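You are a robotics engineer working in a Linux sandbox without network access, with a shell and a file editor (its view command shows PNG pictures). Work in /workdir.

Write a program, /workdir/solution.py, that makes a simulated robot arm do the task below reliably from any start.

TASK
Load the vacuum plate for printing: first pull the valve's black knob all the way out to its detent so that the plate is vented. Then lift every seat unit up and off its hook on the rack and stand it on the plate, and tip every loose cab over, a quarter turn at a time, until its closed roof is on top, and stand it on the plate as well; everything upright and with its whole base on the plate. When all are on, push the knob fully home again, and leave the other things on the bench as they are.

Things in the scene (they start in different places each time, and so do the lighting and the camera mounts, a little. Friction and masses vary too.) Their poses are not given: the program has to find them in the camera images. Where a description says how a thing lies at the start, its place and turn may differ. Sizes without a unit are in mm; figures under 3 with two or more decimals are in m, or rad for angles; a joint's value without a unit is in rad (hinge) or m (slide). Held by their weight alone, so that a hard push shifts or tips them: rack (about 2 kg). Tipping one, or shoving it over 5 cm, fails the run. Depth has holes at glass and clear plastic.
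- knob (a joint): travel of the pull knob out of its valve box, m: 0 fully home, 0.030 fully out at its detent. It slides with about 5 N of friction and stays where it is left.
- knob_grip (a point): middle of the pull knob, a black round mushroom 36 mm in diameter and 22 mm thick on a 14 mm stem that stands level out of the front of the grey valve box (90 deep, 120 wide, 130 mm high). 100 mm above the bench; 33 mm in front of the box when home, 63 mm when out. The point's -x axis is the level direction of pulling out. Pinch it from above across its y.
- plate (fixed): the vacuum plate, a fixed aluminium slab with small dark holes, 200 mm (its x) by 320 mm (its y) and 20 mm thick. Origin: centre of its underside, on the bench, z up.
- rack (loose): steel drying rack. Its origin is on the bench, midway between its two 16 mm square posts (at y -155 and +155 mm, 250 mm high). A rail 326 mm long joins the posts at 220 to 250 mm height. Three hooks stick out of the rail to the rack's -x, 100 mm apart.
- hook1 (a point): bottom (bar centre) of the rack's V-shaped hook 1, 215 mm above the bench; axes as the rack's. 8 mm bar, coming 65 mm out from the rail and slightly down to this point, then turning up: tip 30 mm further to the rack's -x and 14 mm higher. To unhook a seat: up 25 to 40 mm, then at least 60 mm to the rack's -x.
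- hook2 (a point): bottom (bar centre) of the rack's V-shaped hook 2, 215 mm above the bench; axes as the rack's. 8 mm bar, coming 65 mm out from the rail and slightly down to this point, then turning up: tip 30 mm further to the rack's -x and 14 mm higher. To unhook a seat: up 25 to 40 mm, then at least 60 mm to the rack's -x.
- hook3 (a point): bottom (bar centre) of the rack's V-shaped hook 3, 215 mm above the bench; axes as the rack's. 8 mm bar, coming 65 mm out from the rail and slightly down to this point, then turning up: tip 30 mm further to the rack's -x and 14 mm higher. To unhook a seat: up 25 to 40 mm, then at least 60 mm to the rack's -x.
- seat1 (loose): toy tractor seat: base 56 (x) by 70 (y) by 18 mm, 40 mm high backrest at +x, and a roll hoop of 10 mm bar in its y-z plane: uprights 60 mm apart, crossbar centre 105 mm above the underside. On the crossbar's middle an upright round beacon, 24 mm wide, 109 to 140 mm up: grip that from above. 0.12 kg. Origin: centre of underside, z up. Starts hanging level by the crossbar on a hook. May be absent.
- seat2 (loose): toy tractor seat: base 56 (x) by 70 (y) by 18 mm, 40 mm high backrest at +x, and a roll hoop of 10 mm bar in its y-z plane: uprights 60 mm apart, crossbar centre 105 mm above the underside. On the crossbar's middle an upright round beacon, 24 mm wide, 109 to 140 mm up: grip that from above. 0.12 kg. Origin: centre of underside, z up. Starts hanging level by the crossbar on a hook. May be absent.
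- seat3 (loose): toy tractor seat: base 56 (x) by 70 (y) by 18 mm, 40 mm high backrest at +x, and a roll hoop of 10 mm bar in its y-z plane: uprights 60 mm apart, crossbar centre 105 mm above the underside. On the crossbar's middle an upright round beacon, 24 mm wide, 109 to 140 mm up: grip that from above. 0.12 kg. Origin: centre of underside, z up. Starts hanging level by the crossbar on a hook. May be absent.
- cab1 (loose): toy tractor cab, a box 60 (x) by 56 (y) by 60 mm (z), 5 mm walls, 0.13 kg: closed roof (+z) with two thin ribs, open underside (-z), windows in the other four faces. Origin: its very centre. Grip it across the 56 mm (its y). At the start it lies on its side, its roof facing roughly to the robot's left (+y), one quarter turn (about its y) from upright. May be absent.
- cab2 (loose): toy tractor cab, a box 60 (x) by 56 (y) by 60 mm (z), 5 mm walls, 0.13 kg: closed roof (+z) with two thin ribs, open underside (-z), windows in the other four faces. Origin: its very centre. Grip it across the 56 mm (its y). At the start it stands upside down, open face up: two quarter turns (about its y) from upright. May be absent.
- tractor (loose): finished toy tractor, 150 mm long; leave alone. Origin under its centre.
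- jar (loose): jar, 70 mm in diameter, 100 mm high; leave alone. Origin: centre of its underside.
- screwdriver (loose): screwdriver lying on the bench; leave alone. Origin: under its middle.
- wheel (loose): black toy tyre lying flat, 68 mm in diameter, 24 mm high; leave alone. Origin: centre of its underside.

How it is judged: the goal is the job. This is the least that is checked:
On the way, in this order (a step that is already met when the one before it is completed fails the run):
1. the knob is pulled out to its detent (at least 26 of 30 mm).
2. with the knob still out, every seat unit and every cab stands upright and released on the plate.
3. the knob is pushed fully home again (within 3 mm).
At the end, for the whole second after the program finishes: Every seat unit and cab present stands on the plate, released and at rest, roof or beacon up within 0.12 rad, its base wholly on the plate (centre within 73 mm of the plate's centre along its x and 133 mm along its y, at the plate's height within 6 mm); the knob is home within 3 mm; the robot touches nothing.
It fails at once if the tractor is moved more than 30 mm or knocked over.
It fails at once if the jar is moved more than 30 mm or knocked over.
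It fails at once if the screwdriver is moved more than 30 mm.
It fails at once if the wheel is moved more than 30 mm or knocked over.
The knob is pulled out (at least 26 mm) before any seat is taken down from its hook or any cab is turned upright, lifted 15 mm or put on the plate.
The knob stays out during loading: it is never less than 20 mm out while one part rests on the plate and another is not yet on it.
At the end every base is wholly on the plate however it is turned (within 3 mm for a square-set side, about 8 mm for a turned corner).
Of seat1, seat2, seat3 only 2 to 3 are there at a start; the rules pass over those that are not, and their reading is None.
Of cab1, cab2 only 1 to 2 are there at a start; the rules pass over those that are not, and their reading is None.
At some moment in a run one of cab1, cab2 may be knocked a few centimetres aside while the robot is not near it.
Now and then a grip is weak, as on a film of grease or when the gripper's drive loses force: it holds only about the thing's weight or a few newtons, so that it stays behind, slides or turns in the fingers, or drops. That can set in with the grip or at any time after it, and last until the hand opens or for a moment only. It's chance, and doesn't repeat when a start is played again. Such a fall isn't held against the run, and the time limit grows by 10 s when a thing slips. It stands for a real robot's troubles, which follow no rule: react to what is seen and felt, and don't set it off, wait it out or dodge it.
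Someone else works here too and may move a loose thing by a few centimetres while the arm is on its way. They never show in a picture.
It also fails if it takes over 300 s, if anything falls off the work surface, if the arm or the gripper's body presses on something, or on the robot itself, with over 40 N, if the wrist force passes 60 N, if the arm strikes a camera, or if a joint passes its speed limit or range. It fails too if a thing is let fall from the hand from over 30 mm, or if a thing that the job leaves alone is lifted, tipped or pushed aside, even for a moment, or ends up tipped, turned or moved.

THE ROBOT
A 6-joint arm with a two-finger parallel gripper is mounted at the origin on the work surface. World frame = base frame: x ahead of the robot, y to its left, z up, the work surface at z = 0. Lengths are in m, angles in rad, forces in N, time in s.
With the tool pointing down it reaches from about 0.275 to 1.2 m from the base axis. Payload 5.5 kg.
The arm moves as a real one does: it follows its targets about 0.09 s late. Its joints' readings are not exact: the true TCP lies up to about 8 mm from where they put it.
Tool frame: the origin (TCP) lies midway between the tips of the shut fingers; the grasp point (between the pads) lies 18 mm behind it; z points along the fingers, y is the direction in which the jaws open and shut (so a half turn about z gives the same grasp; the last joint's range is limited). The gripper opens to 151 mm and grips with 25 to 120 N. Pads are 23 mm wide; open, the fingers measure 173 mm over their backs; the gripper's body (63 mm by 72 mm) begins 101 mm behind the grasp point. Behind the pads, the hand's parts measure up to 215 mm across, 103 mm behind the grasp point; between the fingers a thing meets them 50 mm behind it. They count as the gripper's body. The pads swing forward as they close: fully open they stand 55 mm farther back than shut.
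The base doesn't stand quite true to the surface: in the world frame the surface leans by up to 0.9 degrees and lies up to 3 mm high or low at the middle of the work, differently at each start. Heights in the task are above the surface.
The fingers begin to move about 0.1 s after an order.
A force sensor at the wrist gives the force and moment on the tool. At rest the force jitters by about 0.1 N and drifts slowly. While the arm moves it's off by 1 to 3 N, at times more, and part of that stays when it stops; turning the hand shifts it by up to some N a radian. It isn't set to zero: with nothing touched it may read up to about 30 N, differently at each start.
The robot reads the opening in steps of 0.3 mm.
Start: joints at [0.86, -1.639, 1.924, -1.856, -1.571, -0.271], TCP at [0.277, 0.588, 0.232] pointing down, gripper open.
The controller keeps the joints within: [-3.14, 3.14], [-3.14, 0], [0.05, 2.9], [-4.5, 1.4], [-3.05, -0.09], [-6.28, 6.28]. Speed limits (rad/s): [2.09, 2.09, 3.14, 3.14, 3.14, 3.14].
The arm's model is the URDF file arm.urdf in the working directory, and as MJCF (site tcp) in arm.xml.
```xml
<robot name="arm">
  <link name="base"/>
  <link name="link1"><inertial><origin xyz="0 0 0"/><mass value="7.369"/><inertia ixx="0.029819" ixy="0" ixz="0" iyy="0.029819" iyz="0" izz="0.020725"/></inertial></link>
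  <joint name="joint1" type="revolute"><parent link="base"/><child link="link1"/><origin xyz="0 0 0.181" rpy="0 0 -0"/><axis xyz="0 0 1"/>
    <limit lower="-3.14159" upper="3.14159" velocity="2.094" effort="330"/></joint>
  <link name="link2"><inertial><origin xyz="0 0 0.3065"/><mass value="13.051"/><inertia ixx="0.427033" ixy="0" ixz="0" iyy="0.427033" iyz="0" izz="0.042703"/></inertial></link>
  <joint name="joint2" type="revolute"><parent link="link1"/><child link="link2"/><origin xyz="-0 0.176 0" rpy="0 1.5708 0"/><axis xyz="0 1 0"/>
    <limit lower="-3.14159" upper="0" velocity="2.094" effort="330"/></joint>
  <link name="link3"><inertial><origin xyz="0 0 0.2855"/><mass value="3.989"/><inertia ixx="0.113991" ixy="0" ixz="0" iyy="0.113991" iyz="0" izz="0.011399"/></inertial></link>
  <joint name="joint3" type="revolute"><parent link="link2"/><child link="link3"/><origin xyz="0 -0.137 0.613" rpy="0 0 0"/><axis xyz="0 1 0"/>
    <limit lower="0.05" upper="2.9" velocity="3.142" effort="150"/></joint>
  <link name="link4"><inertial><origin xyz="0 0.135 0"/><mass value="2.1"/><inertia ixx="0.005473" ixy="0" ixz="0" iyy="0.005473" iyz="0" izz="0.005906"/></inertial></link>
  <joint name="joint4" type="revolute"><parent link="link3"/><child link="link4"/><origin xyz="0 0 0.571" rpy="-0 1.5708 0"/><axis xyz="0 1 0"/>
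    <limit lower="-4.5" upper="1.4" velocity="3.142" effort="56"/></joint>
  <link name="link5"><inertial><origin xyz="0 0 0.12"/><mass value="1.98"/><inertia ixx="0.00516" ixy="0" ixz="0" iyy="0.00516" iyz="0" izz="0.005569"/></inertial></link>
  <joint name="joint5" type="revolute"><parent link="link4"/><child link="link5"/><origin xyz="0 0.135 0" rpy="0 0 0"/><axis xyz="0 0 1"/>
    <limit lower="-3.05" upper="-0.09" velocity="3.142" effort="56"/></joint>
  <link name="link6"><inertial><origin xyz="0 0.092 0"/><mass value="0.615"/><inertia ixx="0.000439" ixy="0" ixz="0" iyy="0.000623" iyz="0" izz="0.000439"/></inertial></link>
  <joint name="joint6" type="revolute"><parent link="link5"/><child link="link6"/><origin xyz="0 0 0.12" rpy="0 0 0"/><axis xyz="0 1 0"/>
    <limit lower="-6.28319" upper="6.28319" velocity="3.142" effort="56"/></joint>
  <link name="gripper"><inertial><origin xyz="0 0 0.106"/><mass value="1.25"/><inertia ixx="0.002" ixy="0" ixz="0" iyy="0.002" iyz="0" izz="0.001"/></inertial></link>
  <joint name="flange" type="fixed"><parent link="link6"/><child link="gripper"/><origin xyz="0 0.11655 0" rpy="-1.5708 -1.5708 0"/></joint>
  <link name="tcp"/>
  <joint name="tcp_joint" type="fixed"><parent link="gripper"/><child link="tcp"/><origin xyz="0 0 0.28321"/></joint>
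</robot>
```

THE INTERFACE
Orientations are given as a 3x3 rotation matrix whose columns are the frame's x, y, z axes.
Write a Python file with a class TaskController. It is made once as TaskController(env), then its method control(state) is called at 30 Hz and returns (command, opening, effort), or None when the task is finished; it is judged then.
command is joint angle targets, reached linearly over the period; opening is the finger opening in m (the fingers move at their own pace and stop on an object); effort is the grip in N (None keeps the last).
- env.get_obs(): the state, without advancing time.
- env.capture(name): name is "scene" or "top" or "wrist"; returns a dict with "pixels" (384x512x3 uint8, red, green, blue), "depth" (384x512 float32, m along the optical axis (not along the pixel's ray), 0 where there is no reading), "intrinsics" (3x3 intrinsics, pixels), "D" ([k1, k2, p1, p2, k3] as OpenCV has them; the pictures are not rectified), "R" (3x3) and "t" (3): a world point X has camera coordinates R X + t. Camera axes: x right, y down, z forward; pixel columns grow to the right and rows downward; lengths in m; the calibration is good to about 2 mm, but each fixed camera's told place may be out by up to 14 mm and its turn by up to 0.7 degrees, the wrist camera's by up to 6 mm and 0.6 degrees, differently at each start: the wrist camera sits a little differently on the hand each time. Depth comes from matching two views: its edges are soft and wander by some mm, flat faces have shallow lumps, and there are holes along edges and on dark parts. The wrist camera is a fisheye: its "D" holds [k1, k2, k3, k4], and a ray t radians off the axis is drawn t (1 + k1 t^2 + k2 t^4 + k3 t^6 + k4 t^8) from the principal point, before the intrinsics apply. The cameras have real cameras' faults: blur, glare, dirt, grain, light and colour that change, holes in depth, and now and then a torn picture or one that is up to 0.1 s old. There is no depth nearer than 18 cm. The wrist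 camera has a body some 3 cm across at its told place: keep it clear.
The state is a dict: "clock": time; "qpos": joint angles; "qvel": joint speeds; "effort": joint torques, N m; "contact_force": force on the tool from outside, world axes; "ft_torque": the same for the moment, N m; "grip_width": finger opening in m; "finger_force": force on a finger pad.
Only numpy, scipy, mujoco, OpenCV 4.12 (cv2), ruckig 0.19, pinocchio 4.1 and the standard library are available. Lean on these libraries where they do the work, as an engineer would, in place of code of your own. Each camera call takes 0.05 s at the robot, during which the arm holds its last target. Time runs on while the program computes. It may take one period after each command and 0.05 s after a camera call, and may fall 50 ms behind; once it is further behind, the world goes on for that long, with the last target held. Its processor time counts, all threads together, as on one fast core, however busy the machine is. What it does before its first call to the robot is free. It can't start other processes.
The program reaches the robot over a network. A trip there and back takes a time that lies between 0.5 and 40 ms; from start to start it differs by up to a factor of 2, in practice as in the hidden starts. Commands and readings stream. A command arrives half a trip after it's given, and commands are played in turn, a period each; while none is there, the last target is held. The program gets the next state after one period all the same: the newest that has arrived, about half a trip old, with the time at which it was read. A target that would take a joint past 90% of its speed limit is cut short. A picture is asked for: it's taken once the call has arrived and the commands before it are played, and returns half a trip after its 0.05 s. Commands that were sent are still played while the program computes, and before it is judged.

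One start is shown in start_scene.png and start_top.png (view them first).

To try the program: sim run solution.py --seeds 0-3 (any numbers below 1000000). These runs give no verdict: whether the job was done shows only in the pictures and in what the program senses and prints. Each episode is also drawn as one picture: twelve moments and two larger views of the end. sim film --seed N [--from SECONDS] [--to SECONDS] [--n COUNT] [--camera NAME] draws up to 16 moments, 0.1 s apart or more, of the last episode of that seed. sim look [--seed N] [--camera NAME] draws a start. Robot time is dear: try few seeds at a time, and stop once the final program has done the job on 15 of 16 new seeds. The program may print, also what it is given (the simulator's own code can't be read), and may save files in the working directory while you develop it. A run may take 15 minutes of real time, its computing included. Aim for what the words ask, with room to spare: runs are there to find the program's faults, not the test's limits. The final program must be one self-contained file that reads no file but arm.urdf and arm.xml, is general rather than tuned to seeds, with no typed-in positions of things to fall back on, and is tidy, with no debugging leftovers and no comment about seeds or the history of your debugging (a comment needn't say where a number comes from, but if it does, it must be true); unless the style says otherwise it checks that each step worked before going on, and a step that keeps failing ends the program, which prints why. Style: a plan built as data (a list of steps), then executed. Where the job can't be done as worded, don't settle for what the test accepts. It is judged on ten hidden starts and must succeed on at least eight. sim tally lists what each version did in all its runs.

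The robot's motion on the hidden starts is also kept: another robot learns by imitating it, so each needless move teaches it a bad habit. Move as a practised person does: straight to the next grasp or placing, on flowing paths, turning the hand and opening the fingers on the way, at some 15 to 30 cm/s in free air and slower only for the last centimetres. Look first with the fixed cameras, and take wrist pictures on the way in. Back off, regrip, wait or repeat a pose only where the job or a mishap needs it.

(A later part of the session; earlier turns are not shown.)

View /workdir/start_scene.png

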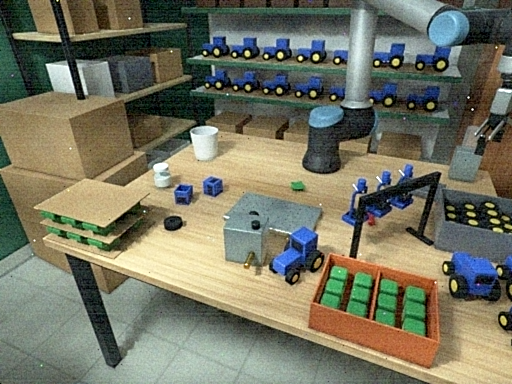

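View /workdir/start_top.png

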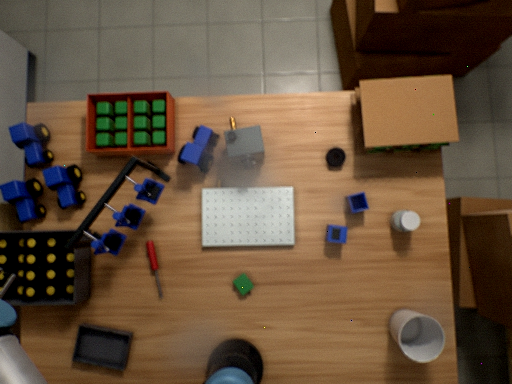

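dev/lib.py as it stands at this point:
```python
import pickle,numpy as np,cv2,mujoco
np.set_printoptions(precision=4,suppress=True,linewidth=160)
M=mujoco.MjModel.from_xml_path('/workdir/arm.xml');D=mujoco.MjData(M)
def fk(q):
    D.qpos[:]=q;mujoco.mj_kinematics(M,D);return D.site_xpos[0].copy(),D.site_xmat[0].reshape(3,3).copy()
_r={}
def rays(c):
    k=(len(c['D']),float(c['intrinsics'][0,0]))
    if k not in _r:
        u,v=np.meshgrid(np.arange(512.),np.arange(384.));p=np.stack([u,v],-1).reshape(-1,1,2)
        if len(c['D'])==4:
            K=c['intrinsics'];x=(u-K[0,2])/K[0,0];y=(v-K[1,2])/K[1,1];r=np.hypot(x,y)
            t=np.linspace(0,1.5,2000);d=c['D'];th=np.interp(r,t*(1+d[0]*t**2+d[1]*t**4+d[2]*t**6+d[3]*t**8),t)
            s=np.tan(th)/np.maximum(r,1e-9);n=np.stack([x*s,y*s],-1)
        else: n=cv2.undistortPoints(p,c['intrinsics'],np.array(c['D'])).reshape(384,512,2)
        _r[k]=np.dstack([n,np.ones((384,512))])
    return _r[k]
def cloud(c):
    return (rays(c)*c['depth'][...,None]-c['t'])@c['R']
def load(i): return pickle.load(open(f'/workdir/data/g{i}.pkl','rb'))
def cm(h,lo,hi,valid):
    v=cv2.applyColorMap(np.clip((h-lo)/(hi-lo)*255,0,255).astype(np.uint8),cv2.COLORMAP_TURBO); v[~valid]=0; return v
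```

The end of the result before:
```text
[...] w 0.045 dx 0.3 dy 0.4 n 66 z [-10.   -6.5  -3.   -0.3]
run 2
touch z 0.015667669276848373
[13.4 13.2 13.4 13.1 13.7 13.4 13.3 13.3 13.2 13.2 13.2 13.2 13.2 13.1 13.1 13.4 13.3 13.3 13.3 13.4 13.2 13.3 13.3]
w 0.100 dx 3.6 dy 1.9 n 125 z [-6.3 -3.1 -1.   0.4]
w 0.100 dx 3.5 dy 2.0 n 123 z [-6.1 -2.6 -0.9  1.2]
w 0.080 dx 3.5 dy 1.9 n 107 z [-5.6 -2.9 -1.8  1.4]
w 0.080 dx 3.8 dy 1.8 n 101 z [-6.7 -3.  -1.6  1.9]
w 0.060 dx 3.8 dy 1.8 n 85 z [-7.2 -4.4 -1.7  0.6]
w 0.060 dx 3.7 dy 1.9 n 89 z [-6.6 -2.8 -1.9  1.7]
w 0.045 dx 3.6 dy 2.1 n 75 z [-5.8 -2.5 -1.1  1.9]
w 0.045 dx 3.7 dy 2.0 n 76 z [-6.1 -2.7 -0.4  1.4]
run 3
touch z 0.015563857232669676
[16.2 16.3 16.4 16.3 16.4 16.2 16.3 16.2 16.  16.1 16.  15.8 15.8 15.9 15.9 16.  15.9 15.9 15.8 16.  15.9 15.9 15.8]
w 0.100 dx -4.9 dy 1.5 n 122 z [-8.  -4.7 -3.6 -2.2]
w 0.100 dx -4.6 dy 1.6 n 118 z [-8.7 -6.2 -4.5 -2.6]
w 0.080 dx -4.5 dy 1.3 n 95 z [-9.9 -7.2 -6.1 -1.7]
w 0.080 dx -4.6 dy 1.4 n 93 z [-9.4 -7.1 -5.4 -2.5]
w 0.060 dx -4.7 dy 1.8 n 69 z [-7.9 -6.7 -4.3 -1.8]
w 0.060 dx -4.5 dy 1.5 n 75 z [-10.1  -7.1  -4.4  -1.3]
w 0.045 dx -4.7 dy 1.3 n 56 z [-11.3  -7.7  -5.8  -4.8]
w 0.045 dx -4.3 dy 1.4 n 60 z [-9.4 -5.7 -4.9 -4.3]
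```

```bash
cd /workdir; cat > dev/a_see.py <<'E'
"""Load the vacuum plate: vent it, stand the cabs and seat units on it, close the valve.

The fixed cameras survey the bench, a list of steps is built from what they see, and the
steps are executed. Every grasp and every placing is refined by a wrist picture on the way
in and checked by feel and sight; after a mishap the rest of the list is built afresh.

Places are given in the bench frame: x and y as the top camera sees them, z above the
bench. A hand pose is (x, y, z, yaw, pitch) of the grasp point, with the jaws' axis level.
"""
import itertools
from collections import Counter, deque, namedtuple

import cv2
import mujoco
import numpy as np
import ruckig
from scipy import ndimage
from scipy.optimize import least_squares
from scipy.spatial import cKDTree
from scipy.spatial.transform import Rotation

cv2.setNumThreads(1)

PERIOD = 1 / 30
UP = np.array([0.0, 0.0, 1.0])
QUARTER = np.pi / 2

# The things on the bench.
PLATE_SIZE = np.array([0.200, 0.320])
PLATE_TOP = 0.020
VALVE_SIZE = np.array([0.090, 0.120])
VALVE_TOP = 0.130
KNOB_HOME = np.array([-0.078, 0.0, 0.100])    # in the valve box's frame
KNOB_TRAVEL = 0.030
KNOB_WIDTH = 0.036
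RAIL_SIZE = np.array([0.016, 0.326])
RAIL_TOP = 0.250
HANGING_PLACES = np.array([[-0.063, y, 0.118] for y in (-0.1, 0.0, 0.1)])    # in the rack's frame
SEAT_HEIGHT = 0.140
BEACON_WIDTH = 0.024
BLUE = 0.07    # least blueness of a painted part

# The hand.
GRASP_BEHIND_TCP = 0.018
WRIST_BEHIND_GRASP = 0.382
FINGER_LINK = 0.080
PAD_HALF_WIDTH = 0.0115
PAD_TIP_SHORTFALL = 0.0062    # from the pad's tip to the 90th centile of its depth points
GRIP = 25.0
MAX_PITCH = np.radians(58)
MAX_YAW = 4.6
WRIST_REACH = (0.35, 1.05)


class Mishap(Exception):
    """A step did not work; the plan has to be built afresh."""


# ---------------------------------------------------------------- geometry

def rot_z(angle):
    c, s = np.cos(angle), np.sin(angle)
    return np.array([[c, -s, 0], [s, c, 0], [0, 0, 1]])


def rot_y(angle):
    c, s = np.cos(angle), np.sin(angle)
    return np.array([[c, 0, s], [0, 1, 0], [-s, 0, c]])


def rot_x(angle):
    c, s = np.cos(angle), np.sin(angle)
    return np.array([[1, 0, 0], [0, c, -s], [0, s, c]])


def wrap(angle, period=2 * np.pi):
    return (angle + period / 2) % period - period / 2


def heading(vector):
    return np.arctan2(vector[1], vector[0])


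def length(vectors):
    return np.sqrt(np.einsum("...i,...i->...", vectors, vectors))


def thinned(rows, count):
    return rows[np.linspace(0, len(rows) - 1, min(count, len(rows))).astype(int)]


class Frame(namedtuple("Frame", "R p")):
    """A rigid placement."""

    @classmethod
    def level(cls, x, y, yaw, z=0.0):
        return cls(rot_z(yaw), np.array([x, y, z]))

    def out(self, points):
        return points @ self.R.T + self.p

    def into(self, points):
        return (points - self.p) @ self.R

    def inverse(self):
        return Frame(self.R.T, -self.p @ self.R)

    def __matmul__(self, other):
        return Frame(self.R @ other.R, self.out(other.p))

    def moved(self, shift):
        return Frame(self.R, self.p + shift)

    def turned(self, R, about):
        return Frame(R @ self.R, about + R @ (self.p - about))


class Shape:
    """A union of boxes, each (centre, half sizes, radius of its upright edges) in mm."""

    def __init__(self, *boxes):
        table = np.array(boxes) / 1000
        self.centres, self.halves, self.radii = table[:, :3], table[:, 3:6], table[:, 6]
        grids = [centre + np.array(list(itertools.product(
            *(np.linspace(-h, h, int(h / 0.004) + 2) for h in half))))
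            for centre, half in zip(self.centres, self.halves)]
        points = np.vstack(grids)
        self.skin = points[np.abs(self.distance(points)) < 0.0015]
        _, sparse = np.unique(np.round(self.skin / 0.02), axis=0, return_index=True)
        self.middle = self.skin.mean(axis=0)
        self.outline = self.skin[np.union1d(sparse, ConvexHull(self.skin).vertices)]

    def distance(self, points):
        """Signed distance of points, in the shape's frame, from its surface."""
        q = np.abs(points[..., None, :] - self.centres) - self.halves
        side = self._corner(q[..., 0] + self.radii, q[..., 1] + self.radii) - self.radii
        return self._corner(side, q[..., 2]).min(axis=-1)

    @staticmethod
    def _corner(a, b):
        outside = np.sqrt(np.maximum(a, 0) ** 2 + np.maximum(b, 0) ** 2)
        return outside + np.minimum(np.maximum(a, b), 0)


CAB = Shape((0, 0, 27.5, 30, 28, 2.5, 0),
            *[(x, 0, 0, 2.5, 28, 30, 0) for x in (-27.5, 27.5)],
            *[(0, y, 0, 30, 2.5, 30, 0) for y in (-25.5, 25.5)])
SEAT = Shape((0, 0, 9, 28, 35, 9, 0), (-1, 0, 21, 21, 24, 3, 0), (18, 0, 29, 5, 24, 11, 0),
             *[(0, y, 62, 5, 5, 45, 5) for y in (-30, 30)],
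             (0, 0, 105, 5, 33, 5, 0), (0, 0, 124.5, 12, 12, 15.5, 12))
RACK = Shape((0, 0, 235, 8, 163, 15, 0),
             *[(0, y, 125, 8, 8, 125, 0) for y in (-155, 155)],
             *[(x, y, z, 11, 4, 5, 0) for y in (-100, 0, 100)
               for x, z in ((-19, 226), (-41, 221), (-63, 217), (-85, 225))])
VALVE = Shape((0, 0, 65, 45, 60, 65, 0))
KNOB = Shape((0, 0, 0, 18, 18, 11, 18))    # its z lies along the stem

# The ways a cab can rest, leaving out those that differ by a half turn about its roof's axis.
CAB_RESTS = [tilt @ rot_z(spin)
             for tilt in [np.eye(3), rot_y(np.pi)] + [rot_z(k * QUARTER) @ rot_y(QUARTER) for k in range(4)]
             for spin in (0, QUARTER)]
SEAT_RESTS = [np.eye(3), rot_y(1.7), rot_y(-1.7), rot_x(QUARTER), rot_x(-QUARTER)]


class Part:
    """A cab or a seat unit, and what is known of its place."""

    def __init__(self, name, shape, frame):
        self.name, self.shape, self.frame = name, shape, frame
        self.lost = False

    @property
    def middle(self):
        return self.frame.out(self.shape.middle)

    @property
    def hanging(self):
        return self.shape is SEAT and self.frame.p[2] > 0.09

    @property
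    def turns(self):
        """Quarter turns from upright."""
        return int(round(np.arccos(np.clip(self.frame.R[2, 2], -1, 1)) / QUARTER))


# ---------------------------------------------------------------- pictures

class Lens:
    """The ray of every pixel of one camera."""

    def __init__(self, shot):
        self.K, self.D = np.array(shot["intrinsics"], float), np.array(shot["D"], float)
        self.fisheye = len(self.D) == 4
        rows, columns = shot["depth"].shape
        u, v = np.meshgrid(np.linspace(-0.5, columns - 0.5, columns // 4 + 1)[:-1] + 2,
                           np.linspace(-0.5, rows - 0.5, rows // 4 + 1)[:-1] + 2)
        undistort = cv2.fisheye.undistortPoints if self.fisheye else cv2.undistortPoints
        coarse = undistort(np.dstack([u, v]).reshape(-1, 1, 2), self.K, self.D).reshape(*u.shape, 2)
        flat = cv2.resize(coarse, (columns, rows), interpolation=cv2.INTER_LINEAR)
        self.rays = np.dstack([flat, np.ones((rows, columns))]).astype(np.float32)

    def pixels(self, points):
        project = cv2.fisheye.projectPoints if self.fisheye else cv2.projectPoints
        return project(points.reshape(-1, 1, 3), np.zeros(3), np.zeros(3), self.K, self.D)[0].reshape(-1, 2)


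class View:
    """A picture as a cloud with rows (x, y, height above the bench, blueness, sharpness)."""

    def __init__(self, shot, lens, camera, keep=None):
        self.lens, self.camera, self.depth = lens, camera, shot["depth"]
        keep = (self.depth > 0) & (self.depth < 1.8) & (True if keep is None else keep)
        index = np.flatnonzero(keep)
        depth = self.depth.ravel()[index]
        points = (lens.rays.reshape(-1, 3)[index] * depth[:, None]) @ camera.R.T.astype(np.float32)
        points += camera.p.astype(np.float32)
        self.bench = self._bench_plane(points[::13])
        points[:, 2] -= points[:, :2] @ self.bench[:2].astype(np.float32) + np.float32(self.bench[2])

        red, green, blue = cv2.split(cv2.blur(shot["pixels"], (2, 2)).astype(np.float32))
        blueness = ((blue - np.maximum(red, green)) / (red + green + blue + 30)).ravel()[index]
        raised = (points[:, 2] > 0.005) | ((blueness > BLUE) & (points[:, 2] > -0.01))
        raised &= points[:, 2] < 0.32
        step = cv2.morphologyEx(self.depth, cv2.MORPH_GRADIENT, np.ones((3, 3), np.uint8))
        sharp = step.ravel()[index[raised]] < 0.04 * depth[raised]
        self.cloud = np.column_stack([points[raised], blueness[raised], sharp]).astype(float)

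    @staticmethod
    def _bench_plane(points):
        points = points[(np.abs(points[:, 2]) < 0.05) & (points[:, 0] > 0.15) & (length(points[:, :2]) < 1.0)]
        if len(points) < 200:
            raise Mishap("the bench is not in the picture")
        design = np.column_stack([points[:, :2], np.ones(len(points))])
        error = points[:, 2] - np.percentile(points[:, 2], 30)
        for band in (0.012, 0.008, 0.005, 0.004):
            near = np.abs(error) < band
            plane = np.linalg.lstsq(design[near], points[near, 2], rcond=None)[0]
            error = points[:, 2] - design @ plane
        return plane

    def bench_at(self, point):
        return self.bench[:2] @ point[:2] + self.bench[2]

    def around(self, centre, radius):
        cloud = self.cloud[np.abs(self.cloud[:, 1] - centre[1]) < radius]
        return cloud[length(cloud[:, :2] - centre[:2]) < radius]

    def at_height(self, height, band):
        return self.cloud[np.abs(self.cloud[:, 2] - height) < band]

    def open_share(self, points):
        """Share of the points that nothing hides from this camera."""
        local = self.camera.into(points + UP * self.bench_at(points[0]))
        u, v = np.round(self.lens.pixels(local)).astype(int).T
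        rows, columns = self.depth.shape
        inside = (local[:, 2] > 0) & (u >= 0) & (u < columns) & (v >= 0) & (v < rows)
        depth = self.depth[v[inside], u[inside]]
        hidden = (depth > 0) & (depth < local[inside, 2] - 0.09)
        return (np.sum(depth > 0) - hidden.sum()) / max(len(points) - np.sum(depth == 0) / 2, 1)


def pad_swing(opening):
    """How far the pads stand behind their shut position."""
    return FINGER_LINK - np.sqrt(FINGER_LINK ** 2 - np.minimum(opening, 0.151) ** 2 / 4)


def pad_offset(points, opening):
    """Where the pads appear, against where they are, in a cloud given about the TCP."""
    side = np.sign(points[:, 1])
    points = points * np.column_stack([np.ones(len(side)), side, np.ones(len(side))])
    points = points + [0, -opening / 2, pad_swing(opening)]
    on_pad = np.all(np.abs(points - [0, 0, -0.0075]) < [0.025, 0.02, 0.0225], axis=1)
    near_pad, far_pad = points[on_pad & (side < 0)], points[on_pad & (side > 0)]
    if len(near_pad) < 40:
        return None
    flank = np.median(near_pad[:, 0])
    face = far_pad[(far_pad[:, 0] < flank - 0.003) & (far_pad[:, 0] > flank - 0.018)]
    if len(face) < 50:
        return None
    y = np.median(face[:, 1])
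    tip = np.percentile(face[np.abs(face[:, 1] - y) < 0.0012, 2], 90)
    offset = np.array([flank - PAD_HALF_WIDTH, y, tip + PAD_TIP_SHORTFALL])
    return offset if length(offset) < 0.011 else None


# ---------------------------------------------------------------- recognition

def raster(points, cell, border, closing):
    """Occupancy image of the points' x and y, its origin, and each point's cell."""
    origin = points[:, :2].min(axis=0) - border
    cells = np.round((points[:, :2] - origin) / cell).astype(int)
    image = np.zeros(cells.max(axis=0) + int(border / cell) + 1, np.uint8)
    image[cells[:, 0], cells[:, 1]] = 1
    return cv2.morphologyEx(image, cv2.MORPH_CLOSE, np.ones((closing, closing), np.uint8)), origin, cells


def clusters(cloud, least, cell=0.004):
    """The cloud split into patches that hang together as seen from above."""
    if len(cloud) < least:
        return []
    image, _, cells = raster(cloud, cell, 3 * cell, 3)
    labels = cv2.connectedComponents(image)[1][cells[:, 0], cells[:, 1]]
    return [cloud[labels == label] for label in np.flatnonzero(np.bincount(labels) >= least)]


def match_rectangle(points, size, cell, turn_step):
    """The level rectangle of this size that the points fill best: (score, frame)."""
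    filled, origin, _ = raster(points, cell, 0.02, 3)
    side = int(np.hypot(*filled.shape)) + 1
    middle = (np.array(filled.shape) - 1) / 2
    inner = np.maximum(np.round(size / cell).astype(int), 1) | 1
    outer = inner + 2 * int(0.012 / cell)
    rough = np.radians(cv2.minAreaRect(np.argwhere(filled).astype(np.float32))[2])
    span = QUARTER if size[0] == size[1] else np.pi

    def attempt(yaw):
        R = rot_z(yaw)[:2, :2]
        shift = middle - R @ [(side - 1) / 2, (side - 1) / 2]
        warp = np.column_stack([R[::-1, ::-1], shift[::-1]])
        image = cv2.warpAffine(filled.astype(np.float32), warp, (side, side),
                               flags=cv2.INTER_LINEAR | cv2.WARP_INVERSE_MAP)
        within, overall = (cv2.boxFilter(image, -1, tuple(box[::-1].tolist()), normalize=False,
                                         borderType=cv2.BORDER_CONSTANT) for box in (inner, outer))
        score = cv2.GaussianBlur((2 * within - overall) / inner.prod(), (5, 5), 0)
        peak = np.argwhere(score > score.max() - 0.002).mean(axis=0)
        return score.max(), yaw, origin + cell * (R @ peak + shift)

    coarse = max((attempt(yaw) for yaw in rough + np.arange(0, span, np.pi / 16)), key=lambda a: a[0])
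    fine = (attempt(yaw) for yaw in coarse[1] + np.arange(-0.1, 0.101, turn_step))
    score, yaw, centre = max(fine, key=lambda a: a[0])
    return score, Frame.level(*centre, yaw)


def find_slab(cloud, size, cell=0.004):
    """The patch of the cloud that is a flat rectangle of this size, or None."""
    found = []
    for patch in clusters(cloud, 100):
        extent = np.sort(cv2.minAreaRect(patch[:, :2].astype(np.float32))[1])
        if np.all(extent > 0.7 * size) and extent[1] < 2.2 * size[1]:
            found.append(match_rectangle(patch, size, cell, 0.015))
    score, frame = max(found, key=lambda f: f[0], default=(0, None))
    return frame if score > 0.45 else None


LEVEL = np.eye(6)[[0, 1, 5]]        # freedoms of a fit: rows of (shift, rotation vector)
UPRIGHT = np.eye(6)[[0, 1, 2, 5]]
FREE = np.eye(6)


def settle(shape, frame, cloud, freedoms, tolerance):
    """The frame, changed within the freedoms, that puts the shape's surface on the points."""
    points = thinned(cloud, 250)[:, :3]
    middle = frame.out(shape.middle)

    def changed(values):
        change = values @ freedoms
        return frame.turned(cv2.Rodrigues(change[3:] / 0.04)[0], middle).moved(change[:3])

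    solution = least_squares(lambda values: shape.distance(changed(values).into(points)),
                             np.zeros(len(freedoms)), loss="cauchy", f_scale=tolerance,
                             x_scale=0.01, max_nfev=12, ftol=1e-3, xtol=1e-3)
    return changed(solution.x)


def agreement(shape, frame, cloud, tolerance):
    """How well the points lie on the shape, 0 to 1; a cab's windows have to be dark as well."""
    cloud = thinned(cloud, 400)
    local = frame.into(cloud[:, :3])
    match = 1 / (1 + (shape.distance(local) / tolerance) ** 2)
    if shape is CAB:
        x, y, z = np.abs(local[:, 0]), np.abs(local[:, 1]), local[:, 2]
        outside = (x > 0.027) | (y > 0.025) | (z > 0.027)
        window = (np.abs(z - 0.008) < 0.014) & (np.minimum(x - 0.002, y) < 0.020)
        dark = cloud[:, 3] < 0.5 * np.percentile(cloud[:, 3], 85)
        match = match * np.where(outside & (window != dark), 0.4, 1.0)
    return match.mean()


def best_fit(shape, frames, cloud, freedoms, tolerance, tries):
    """Settle the likeliest of the frames; return the best as (agreement, frame)."""
    rough = thinned(cloud, 150)
    frames = sorted(frames, key=lambda frame: -agreement(shape, frame, rough, 0.006))
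    settled = [settle(shape, frame, cloud, freedoms, tolerance) for frame in frames[:tries]]
    return max(((agreement(shape, frame, cloud, tolerance), frame) for frame in settled),
               key=lambda fit: fit[0])


def rested(shape, frame, height):
    """The frame moved up or down so that the shape's lowest point is at this height."""
    return frame.moved(UP * (height - frame.out(shape.outline)[:, 2].min()))


def recognise_cab(cloud, support, tolerance):
    _, square = match_rectangle(cloud, np.array([0.058, 0.058]), 0.003, 0.05)
    frames = [rested(CAB, Frame(square.R @ rest, square.p), support(square.p)) for rest in CAB_RESTS]
    score, frame = best_fit(CAB, frames, cloud, LEVEL, tolerance, 3)
    if score < 0.55:
        leaning = [frame.turned(R(a), frame.p) for frame in frames for R in (rot_x, rot_y) for a in (-0.3, 0.3)]
        leaning = [rested(CAB, frame, 0.0) for frame in leaning]
        other = best_fit(CAB, leaning, cloud, FREE, tolerance, 3)
        if other[0] > score + 0.12:
            return other
    return score, frame


def recognise_seat(cloud, support, tolerance):
    low, high = np.percentile(cloud[:, :2], [2, 98], axis=0)
    centre = np.append((low + high) / 2, 0)
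    frames = []
    for rest in SEAT_RESTS[:1] if np.percentile(cloud[:, 2], 97) > 0.11 else SEAT_RESTS[1:]:
        for yaw in np.arange(0, 2 * np.pi, np.pi / 10):
            R = rot_z(yaw) @ rest
            corners = SEAT.outline @ R.T
            frame = Frame(R, centre - (corners.min(axis=0) + corners.max(axis=0)) / 2)
            frames.append(rested(SEAT, frame, support(centre)))
    return best_fit(SEAT, frames, cloud, FREE, tolerance, 3)


def recognise_hanging(view, expected, tolerance):
    """The hanging seat whose beacon is nearest to the expected one: (agreement, frame)."""
    cloud = view.around(expected.p, 0.11)
    high = (cloud[:, 2] > RAIL_TOP + 0.005) | ((cloud[:, 2] > RAIL_TOP - 0.01) & (cloud[:, 3] > BLUE))
    beacons = [np.median(patch[:, :3], axis=0) for patch in clusters(cloud[high], 30)
               if np.ptp(patch[:, :2], axis=0).max() < 0.045]
    beacon = min(beacons, key=lambda b: length(b[:2] - expected.p[:2]), default=None)
    if beacon is None or length(beacon[:2] - expected.p[:2]) > 0.07:
        return 0.0, expected
    cloud = cloud[(length(cloud[:, :2] - beacon[:2]) < 0.046) & (cloud[:, 2] > 0.11)]
    frames = [Frame.level(*beacon[:2], heading(expected.R[:, 0]) + turn, beacon[2] - SEAT_HEIGHT)
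              for turn in np.arange(-0.6, 0.61, 0.15)]
    return best_fit(SEAT, frames, cloud, UPRIGHT, tolerance, 1)
E
sed -i 's/^from scipy.spatial import cKDTree/from scipy.spatial import ConvexHull, cKDTree/' dev/a_see.py
cat > dev/t1.py <<'E'
from lib import load,pickle
from a_see import *
import time
np.set_printoptions(precision=3,suppress=True,linewidth=200)
L={}
def view(c):
    k=float(c['intrinsics'][0,0])
    if k not in L:L[k]=Lens(c)
    return View(c,L[k],Frame(c['R'].T,-c['R'].T@c['t']))
def d(f): return 'None' if f is None else '%.3f %.3f %4.0f'%(f.p[0],f.p[1],np.degrees(wrap(heading(f.R[:,0]),np.pi)))
def dc(s,f): return '[%.2f %s roof %s y %4.0f %.0f]'%(s,f.p,f.R[:,2].round(1),np.degrees(wrap(heading(f.R[:,1]),np.pi)),abs(f.R[2,1]))
if __name__=='__main__':
 for i in range(16):
  g=load(i)
  for cam,k in (('top',0),('top',1),('scene',0)):
    t0=time.process_time();v=view(g[cam][k]);t1=time.process_time()
    pl=find_slab(v.at_height(.02,.008),PLATE_SIZE);va=find_slab(v.at_height(.134,.014),VALVE_SIZE)
    c=v.at_height(.25,.012);ra=find_slab(c[c[:,3]<BLUE],RAIL_SIZE);t2=time.process_time()
    o=[]
    for p in clusters(v.cloud[(v.cloud[:,3]>BLUE)&(v.cloud[:,0]>.25)],50):
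        m=np.median(p[:,:3],0);c=v.around(m,.055)
        if np.percentile(p[:,2],95)<.075 and np.ptp(p[:,:2],axis=0).max()<.11 and np.percentile(p[:,2],95)>.04:
            o.append(dc(*recognise_cab(c[(c[:,2]>.028)|(c[:,3]>BLUE)],lambda p:0,.004)))
    print(i,cam[0],'%.0f %.0f %.0f'%((t1-t0)*1e3,(t2-t1)*1e3,(time.process_time()-t2)*1e3),d(pl),'|',d(va),'|',d(ra),*o)
E
OMP_NUM_THREADS=1 python3 dev/t1.py
```

```text
0 t 34 43 33 0.506 -0.127   -1 | 0.688 -0.225   -1 | 0.582 0.349   61 [0.65 [ 0.42 -0.41  0.03] roof [0. 0. 1.] y   70 0]
0 t 34 43 46 0.504 -0.128   -1 | 0.687 -0.224   -3 | 0.583 0.349   60 [0.70 [ 0.421 -0.412  0.03 ] roof [0.4 0.9 0. ] y  -23 0]
0 s 23 70 44 0.483 -0.127   -0 | 0.675 -0.226    0 | 0.563 0.346   60 [0.79 [ 0.401 -0.41   0.03 ] roof [0. 0. 1.] y   76 0]
1 t 12 43 77 0.465 0.056    2 | 0.766 -0.060    4 | 0.578 0.373   63 [0.71 [ 0.466 -0.304  0.03 ] roof [0. 0. 1.] y   40 0] [0.67 [ 0.647 -0.297  0.03 ] roof [ 0.  0. -1.] y   52 0]
1 t 12 35 58 0.464 0.056    2 | 0.769 -0.058    4 | 0.600 0.361   62 [0.70 [ 0.466 -0.302  0.03 ] roof [0. 0. 1.] y   40 0] [0.68 [ 0.647 -0.299  0.03 ] roof [ 0.  0. -1.] y  -44 0]
1 s 10 89 73 0.454 0.068    3 | 0.757 -0.045    5 | 0.567 0.379   63 [0.77 [ 0.457 -0.291  0.03 ] roof [0. 0. 1.] y   41 0] [0.67 [ 0.636 -0.285  0.03 ] roof [ 0.  0. -1.] y   50 0]
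2 t 13 48 79 0.447 -0.027    0 | 0.699 -0.063   15 | 0.568 0.343   58 [0.71 [ 0.42  -0.425  0.03 ] roof [0. 0. 1.] y  -14 0] [0.66 [ 0.471 -0.262  0.03 ] roof [ 0.  0. -1.] y   14 0]
2 t 12 44 66 0.448 -0.025    1 | 0.699 -0.065   16 | 0.571 0.341   59 [0.72 [ 0.421 -0.424  0.03 ] roof [0. 0. 1.] y   80 0] [0.66 [ 0.471 -0.262  0.03 ] roof [ 0.  0. -1.] y   17 0]
2 s 10 95 73 0.440 -0.021   -1 | 0.697 -0.053   14 | 0.564 0.347   58 [0.77 [ 0.421 -0.413  0.03 ] roof [0. 0. 1.] y   77 0] [0.75 [ 0.472 -0.256  0.03 ] roof [-0.  0. -1.] y    7 0]
3 t 13 64 86 0.512 0.091    4 | 0.734 -0.048   23 | 0.437 0.398   78 [0.69 [ 0.431 -0.309  0.03 ] roof [ 0.  0. -1.] y  -63 0] [0.66 [ 0.446 -0.187  0.03 ] roof [0. 0. 1.] y   17 0]
3 t 12 43 57 0.512 0.090    4 | 0.733 -0.045   22 | 0.434 0.398   78 [0.65 [ 0.431 -0.31   0.03 ] roof [ 0.  0. -1.] y   31 0] [0.67 [ 0.447 -0.188  0.03 ] roof [-0.3  1.   0. ] y   17 0]
3 s 11 122 209 0.529 0.069    3 | 0.755 -0.069   19 | 0.455 0.374   77 [0.50 [ 0.45  -0.33   0.028] roof [0.2 1.  0. ] y   31 1] [0.70 [ 0.457 -0.33   0.028] roof [-0.6  0.8  0. ] y   79 1] [0.80 [ 0.471 -0.208  0.03 ] roof [0. 0. 1.] y   13 0]
4 t 13 39 30 0.442 0.051   -4 | 0.698 -0.227  -17 | None [0.65 [ 0.527 -0.363  0.03 ] roof [0. 0. 1.] y  -82 0]
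4 t 13 35 33 0.443 0.053   -3 | 0.699 -0.224  -17 | None [0.64 [ 0.525 -0.363  0.03 ] roof [0. 0. 1.] y  -78 0]
4 s 10 56 164 0.439 0.002   -4 | 0.703 -0.233  -17 | 0.589 0.300   34 [0.72 [ 0.53  -0.364  0.036] roof [-0.2  0.9  0.3] y   13 0] [0.60 [0.721 0.675 0.03 ] roof [0. 0. 1.] y   87 0]
5 t 19 37 63 0.445 0.009   -0 | 0.638 -0.040   16 | 0.569 0.347   63 [0.73 [ 0.344 -0.25   0.03 ] roof [-0.6  0.8  0. ] y   36 0] [0.68 [ 0.633 -0.287  0.03 ] roof [ 0.  0. -1.] y   28 0]
5 t 12 47 73 0.445 0.008   -1 | 0.635 -0.043   15 | 0.564 0.347   62 [0.71 [ 0.344 -0.252  0.03 ] roof [-0.6  0.8  0. ] y   37 0] [0.69 [ 0.633 -0.286  0.03 ] roof [ 0.  0. -1.] y   30 0]
5 s 11 91 79 0.454 0.010   -3 | 0.651 -0.039   19 | 0.583 0.343   63 [0.80 [ 0.362 -0.244  0.03 ] roof [0. 0. 1.] y  -47 0] [0.72 [ 0.647 -0.284  0.03 ] roof [0. 0. 1.] y  -62 0]
6 t 12 44 39 0.426 -0.054    2 | 0.627 -0.042   -4 | 0.512 0.401   83 [0.66 [ 0.589 -0.379  0.03 ] roof [ 0.  0. -1.] y   46 0]
6 t 12 45 55 0.424 -0.055    2 | 0.627 -0.044   -5 | 0.513 0.401   83 [0.59 [ 0.591 -0.377  0.03 ] roof [ 0.  0. -1.] y   51 0]
6 s 10 114 37 0.432 -0.066    3 | 0.638 -0.050   -2 | None [0.69 [ 0.602 -0.381  0.03 ] roof [ 0.  0. -1.] y   51 0]
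7 t 12 28 32 0.520 0.025   -2 | 0.726 -0.204  -15 | None [0.68 [ 0.467 -0.307  0.03 ] roof [0. 0. 1.] y   14 0]
7 t 13 43 29 0.519 0.025   -1 | 0.724 -0.204  -15 | None [0.63 [ 0.467 -0.307  0.03 ] roof [0. 0. 1.] y   16 0]
7 s 12 79 45 0.506 0.040   -2 | 0.715 -0.190  -16 | 0.584 0.354   55 [0.78 [ 0.455 -0.285  0.03 ] roof [0. 0. 1.] y   15 0]
8 t 13 55 37 0.482 -0.115    1 | 0.696 -0.240  -16 | 0.452 0.320   53 [0.64 [ 0.503 -0.423  0.03 ] roof [ 0.  0. -1.] y  -57 0]
8 t 12 37 33 0.482 -0.115    1 | 0.694 -0.241  -16 | 0.449 0.322   54 [0.63 [ 0.504 -0.423  0.03 ] roof [ 0.  0. -1.] y  -60 0]
8 s 11 90 60 0.486 -0.107    5 | 0.708 -0.234  -16 | None [0.64 [ 0.512 -0.411  0.028] roof [ 0.4 -0.9  0. ] y   71 1]
9 t 12 49 38 0.470 -0.137    1 | 0.749 -0.152  -14 | 0.568 0.368   53 [0.65 [ 0.571 -0.41   0.03 ] roof [-0.  0. -1.] y    1 0]
9 t 13 58 33 0.469 -0.137    2 | 0.748 -0.152  -13 | 0.567 0.366   52 [0.67 [ 0.569 -0.41   0.03 ] roof [ 0.  0. -1.] y   86 0]
9 s 11 104 45 0.444 -0.136    0 | 0.729 -0.154  -13 | 0.543 0.363   53 [0.66 [ 0.549 -0.41   0.028] roof [-0.  1.  0.] y   45 1]
10 t 12 44 50 0.451 -0.151    1 | 0.716 -0.146   21 | 0.458 0.247   54 [0.75 [ 0.49 -0.44  0.03] roof [ 0.  0. -1.] y  -13 0]
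10 t 13 49 52 0.448 -0.152    2 | 0.716 -0.145   20 | 0.456 0.248   54 [0.71 [ 0.49  -0.439  0.03 ] roof [ 0.  0. -1.] y  -12 0]
10 s 11 111 61 0.456 -0.163   -2 | 0.730 -0.152   22 | 0.473 0.230   55 [0.67 [ 0.504 -0.446  0.028] roof [ 1.  -0.2  0. ] y  -54 1]
11 t 13 43 82 0.428 0.081    0 | 0.674 -0.183   -1 | 0.479 0.289   78 [0.67 [ 0.326 -0.35   0.03 ] roof [ 0.  0. -1.] y  -64 0] [0.71 [ 0.48  -0.234  0.03 ] roof [0. 0. 1.] y  -82 0]
11 t 12 53 67 0.428 0.080   -0 | 0.674 -0.180   -1 | 0.481 0.290   78 [0.67 [ 0.326 -0.349  0.03 ] roof [ 0.  0. -1.] y  -61 0] [0.71 [ 0.479 -0.235  0.03 ] roof [0. 0. 1.] y   12 0]
11 s 10 103 67 0.435 0.091   -1 | 0.680 -0.167    3 | 0.497 0.299   78 [0.73 [ 0.33  -0.335  0.03 ] roof [0. 0. 1.] y  -66 0] [0.68 [ 0.485 -0.221  0.03 ] roof [0. 0. 1.] y   18 0]
12 t 12 44 78 0.528 -0.020   -2 | 0.716 -0.166   24 | 0.496 0.319   84 [0.74 [ 0.497 -0.253  0.03 ] roof [0. 0. 1.] y   43 0] [0.68 [ 0.616 -0.258  0.03 ] roof [ 0.  0. -1.] y   10 0]
12 t 13 45 66 0.528 -0.019   -2 | 0.716 -0.162   22 | 0.497 0.318   84 [0.71 [ 0.498 -0.254  0.03 ] roof [0. 0. 1.] y   45 0] [0.64 [ 0.615 -0.258  0.03 ] roof [ 0.  0. -1.] y   10 0]
12 s 11 74 39 0.529 -0.027   -1 | 0.719 -0.167   26 | 0.507 0.309   84 [0.71 [ 0.505 -0.255  0.03 ] roof [0. 0. 1.] y   44 0]
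13 t 13 44 56 0.567 -0.132    1 | 0.757 -0.109   21 | 0.575 0.376   58 [0.68 [ 0.394 -0.386  0.03 ] roof [-0.2  1.   0. ] y   14 0] [0.68 [ 0.52 -0.4   0.03] roof [ 0.  0. -1.] y   54 0]
13 t 12 44 69 0.566 -0.134    1 | 0.759 -0.108   21 | 0.577 0.375   58 [0.69 [ 0.392 -0.388  0.03 ] roof [-0.2  1.   0. ] y   14 0] [0.65 [ 0.521 -0.399  0.03 ] roof [ 0.  0. -1.] y   57 0]
13 s 10 88 160 0.539 -0.143    1 | 0.741 -0.113   21 | 0.555 0.372   58 [0.76 [ 0.371 -0.389  0.03 ] roof [-0.2  1.   0. ] y   10 0] [0.75 [ 0.497 -0.404  0.028] roof [0.5 0.9 0. ] y   17 1] [0.60 [0.526 0.691 0.03 ] roof [0. 0. 1.] y  -70 0]
14 t 18 43 45 0.523 -0.024    2 | 0.731 -0.130  -18 | 0.552 0.385   58 [0.69 [ 0.581 -0.312  0.03 ] roof [ 0.  0. -1.] y   86 0]
14 t 13 44 45 0.521 -0.026    2 | 0.731 -0.131  -18 | 0.552 0.382   57 [0.68 [ 0.58  -0.311  0.03 ] roof [ 0.  0. -1.] y   84 0]
14 s 11 87 39 0.520 -0.030    2 | 0.739 -0.139  -14 | 0.555 0.373   57 [0.68 [ 0.58  -0.318  0.03 ] roof [ 0.  0. -1.] y   -6 0]
15 t 12 46 40 0.427 -0.024   -3 | 0.711 -0.215   -0 | 0.489 0.319   55 [0.67 [ 0.332 -0.354  0.03 ] roof [0.3 1.  0. ] y  -17 0]
15 t 12 38 37 0.428 -0.024   -2 | 0.712 -0.215   -5 | 0.491 0.319   56 [0.69 [ 0.333 -0.355  0.03 ] roof [0.3 0.9 0. ] y  -20 0]
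15 s 12 92 48 0.421 -0.024   -3 | 0.708 -0.218   -7 | 0.492 0.313   56 [0.75 [ 0.328 -0.352  0.03 ] roof [0. 0. 1.] y  -10 0]
```

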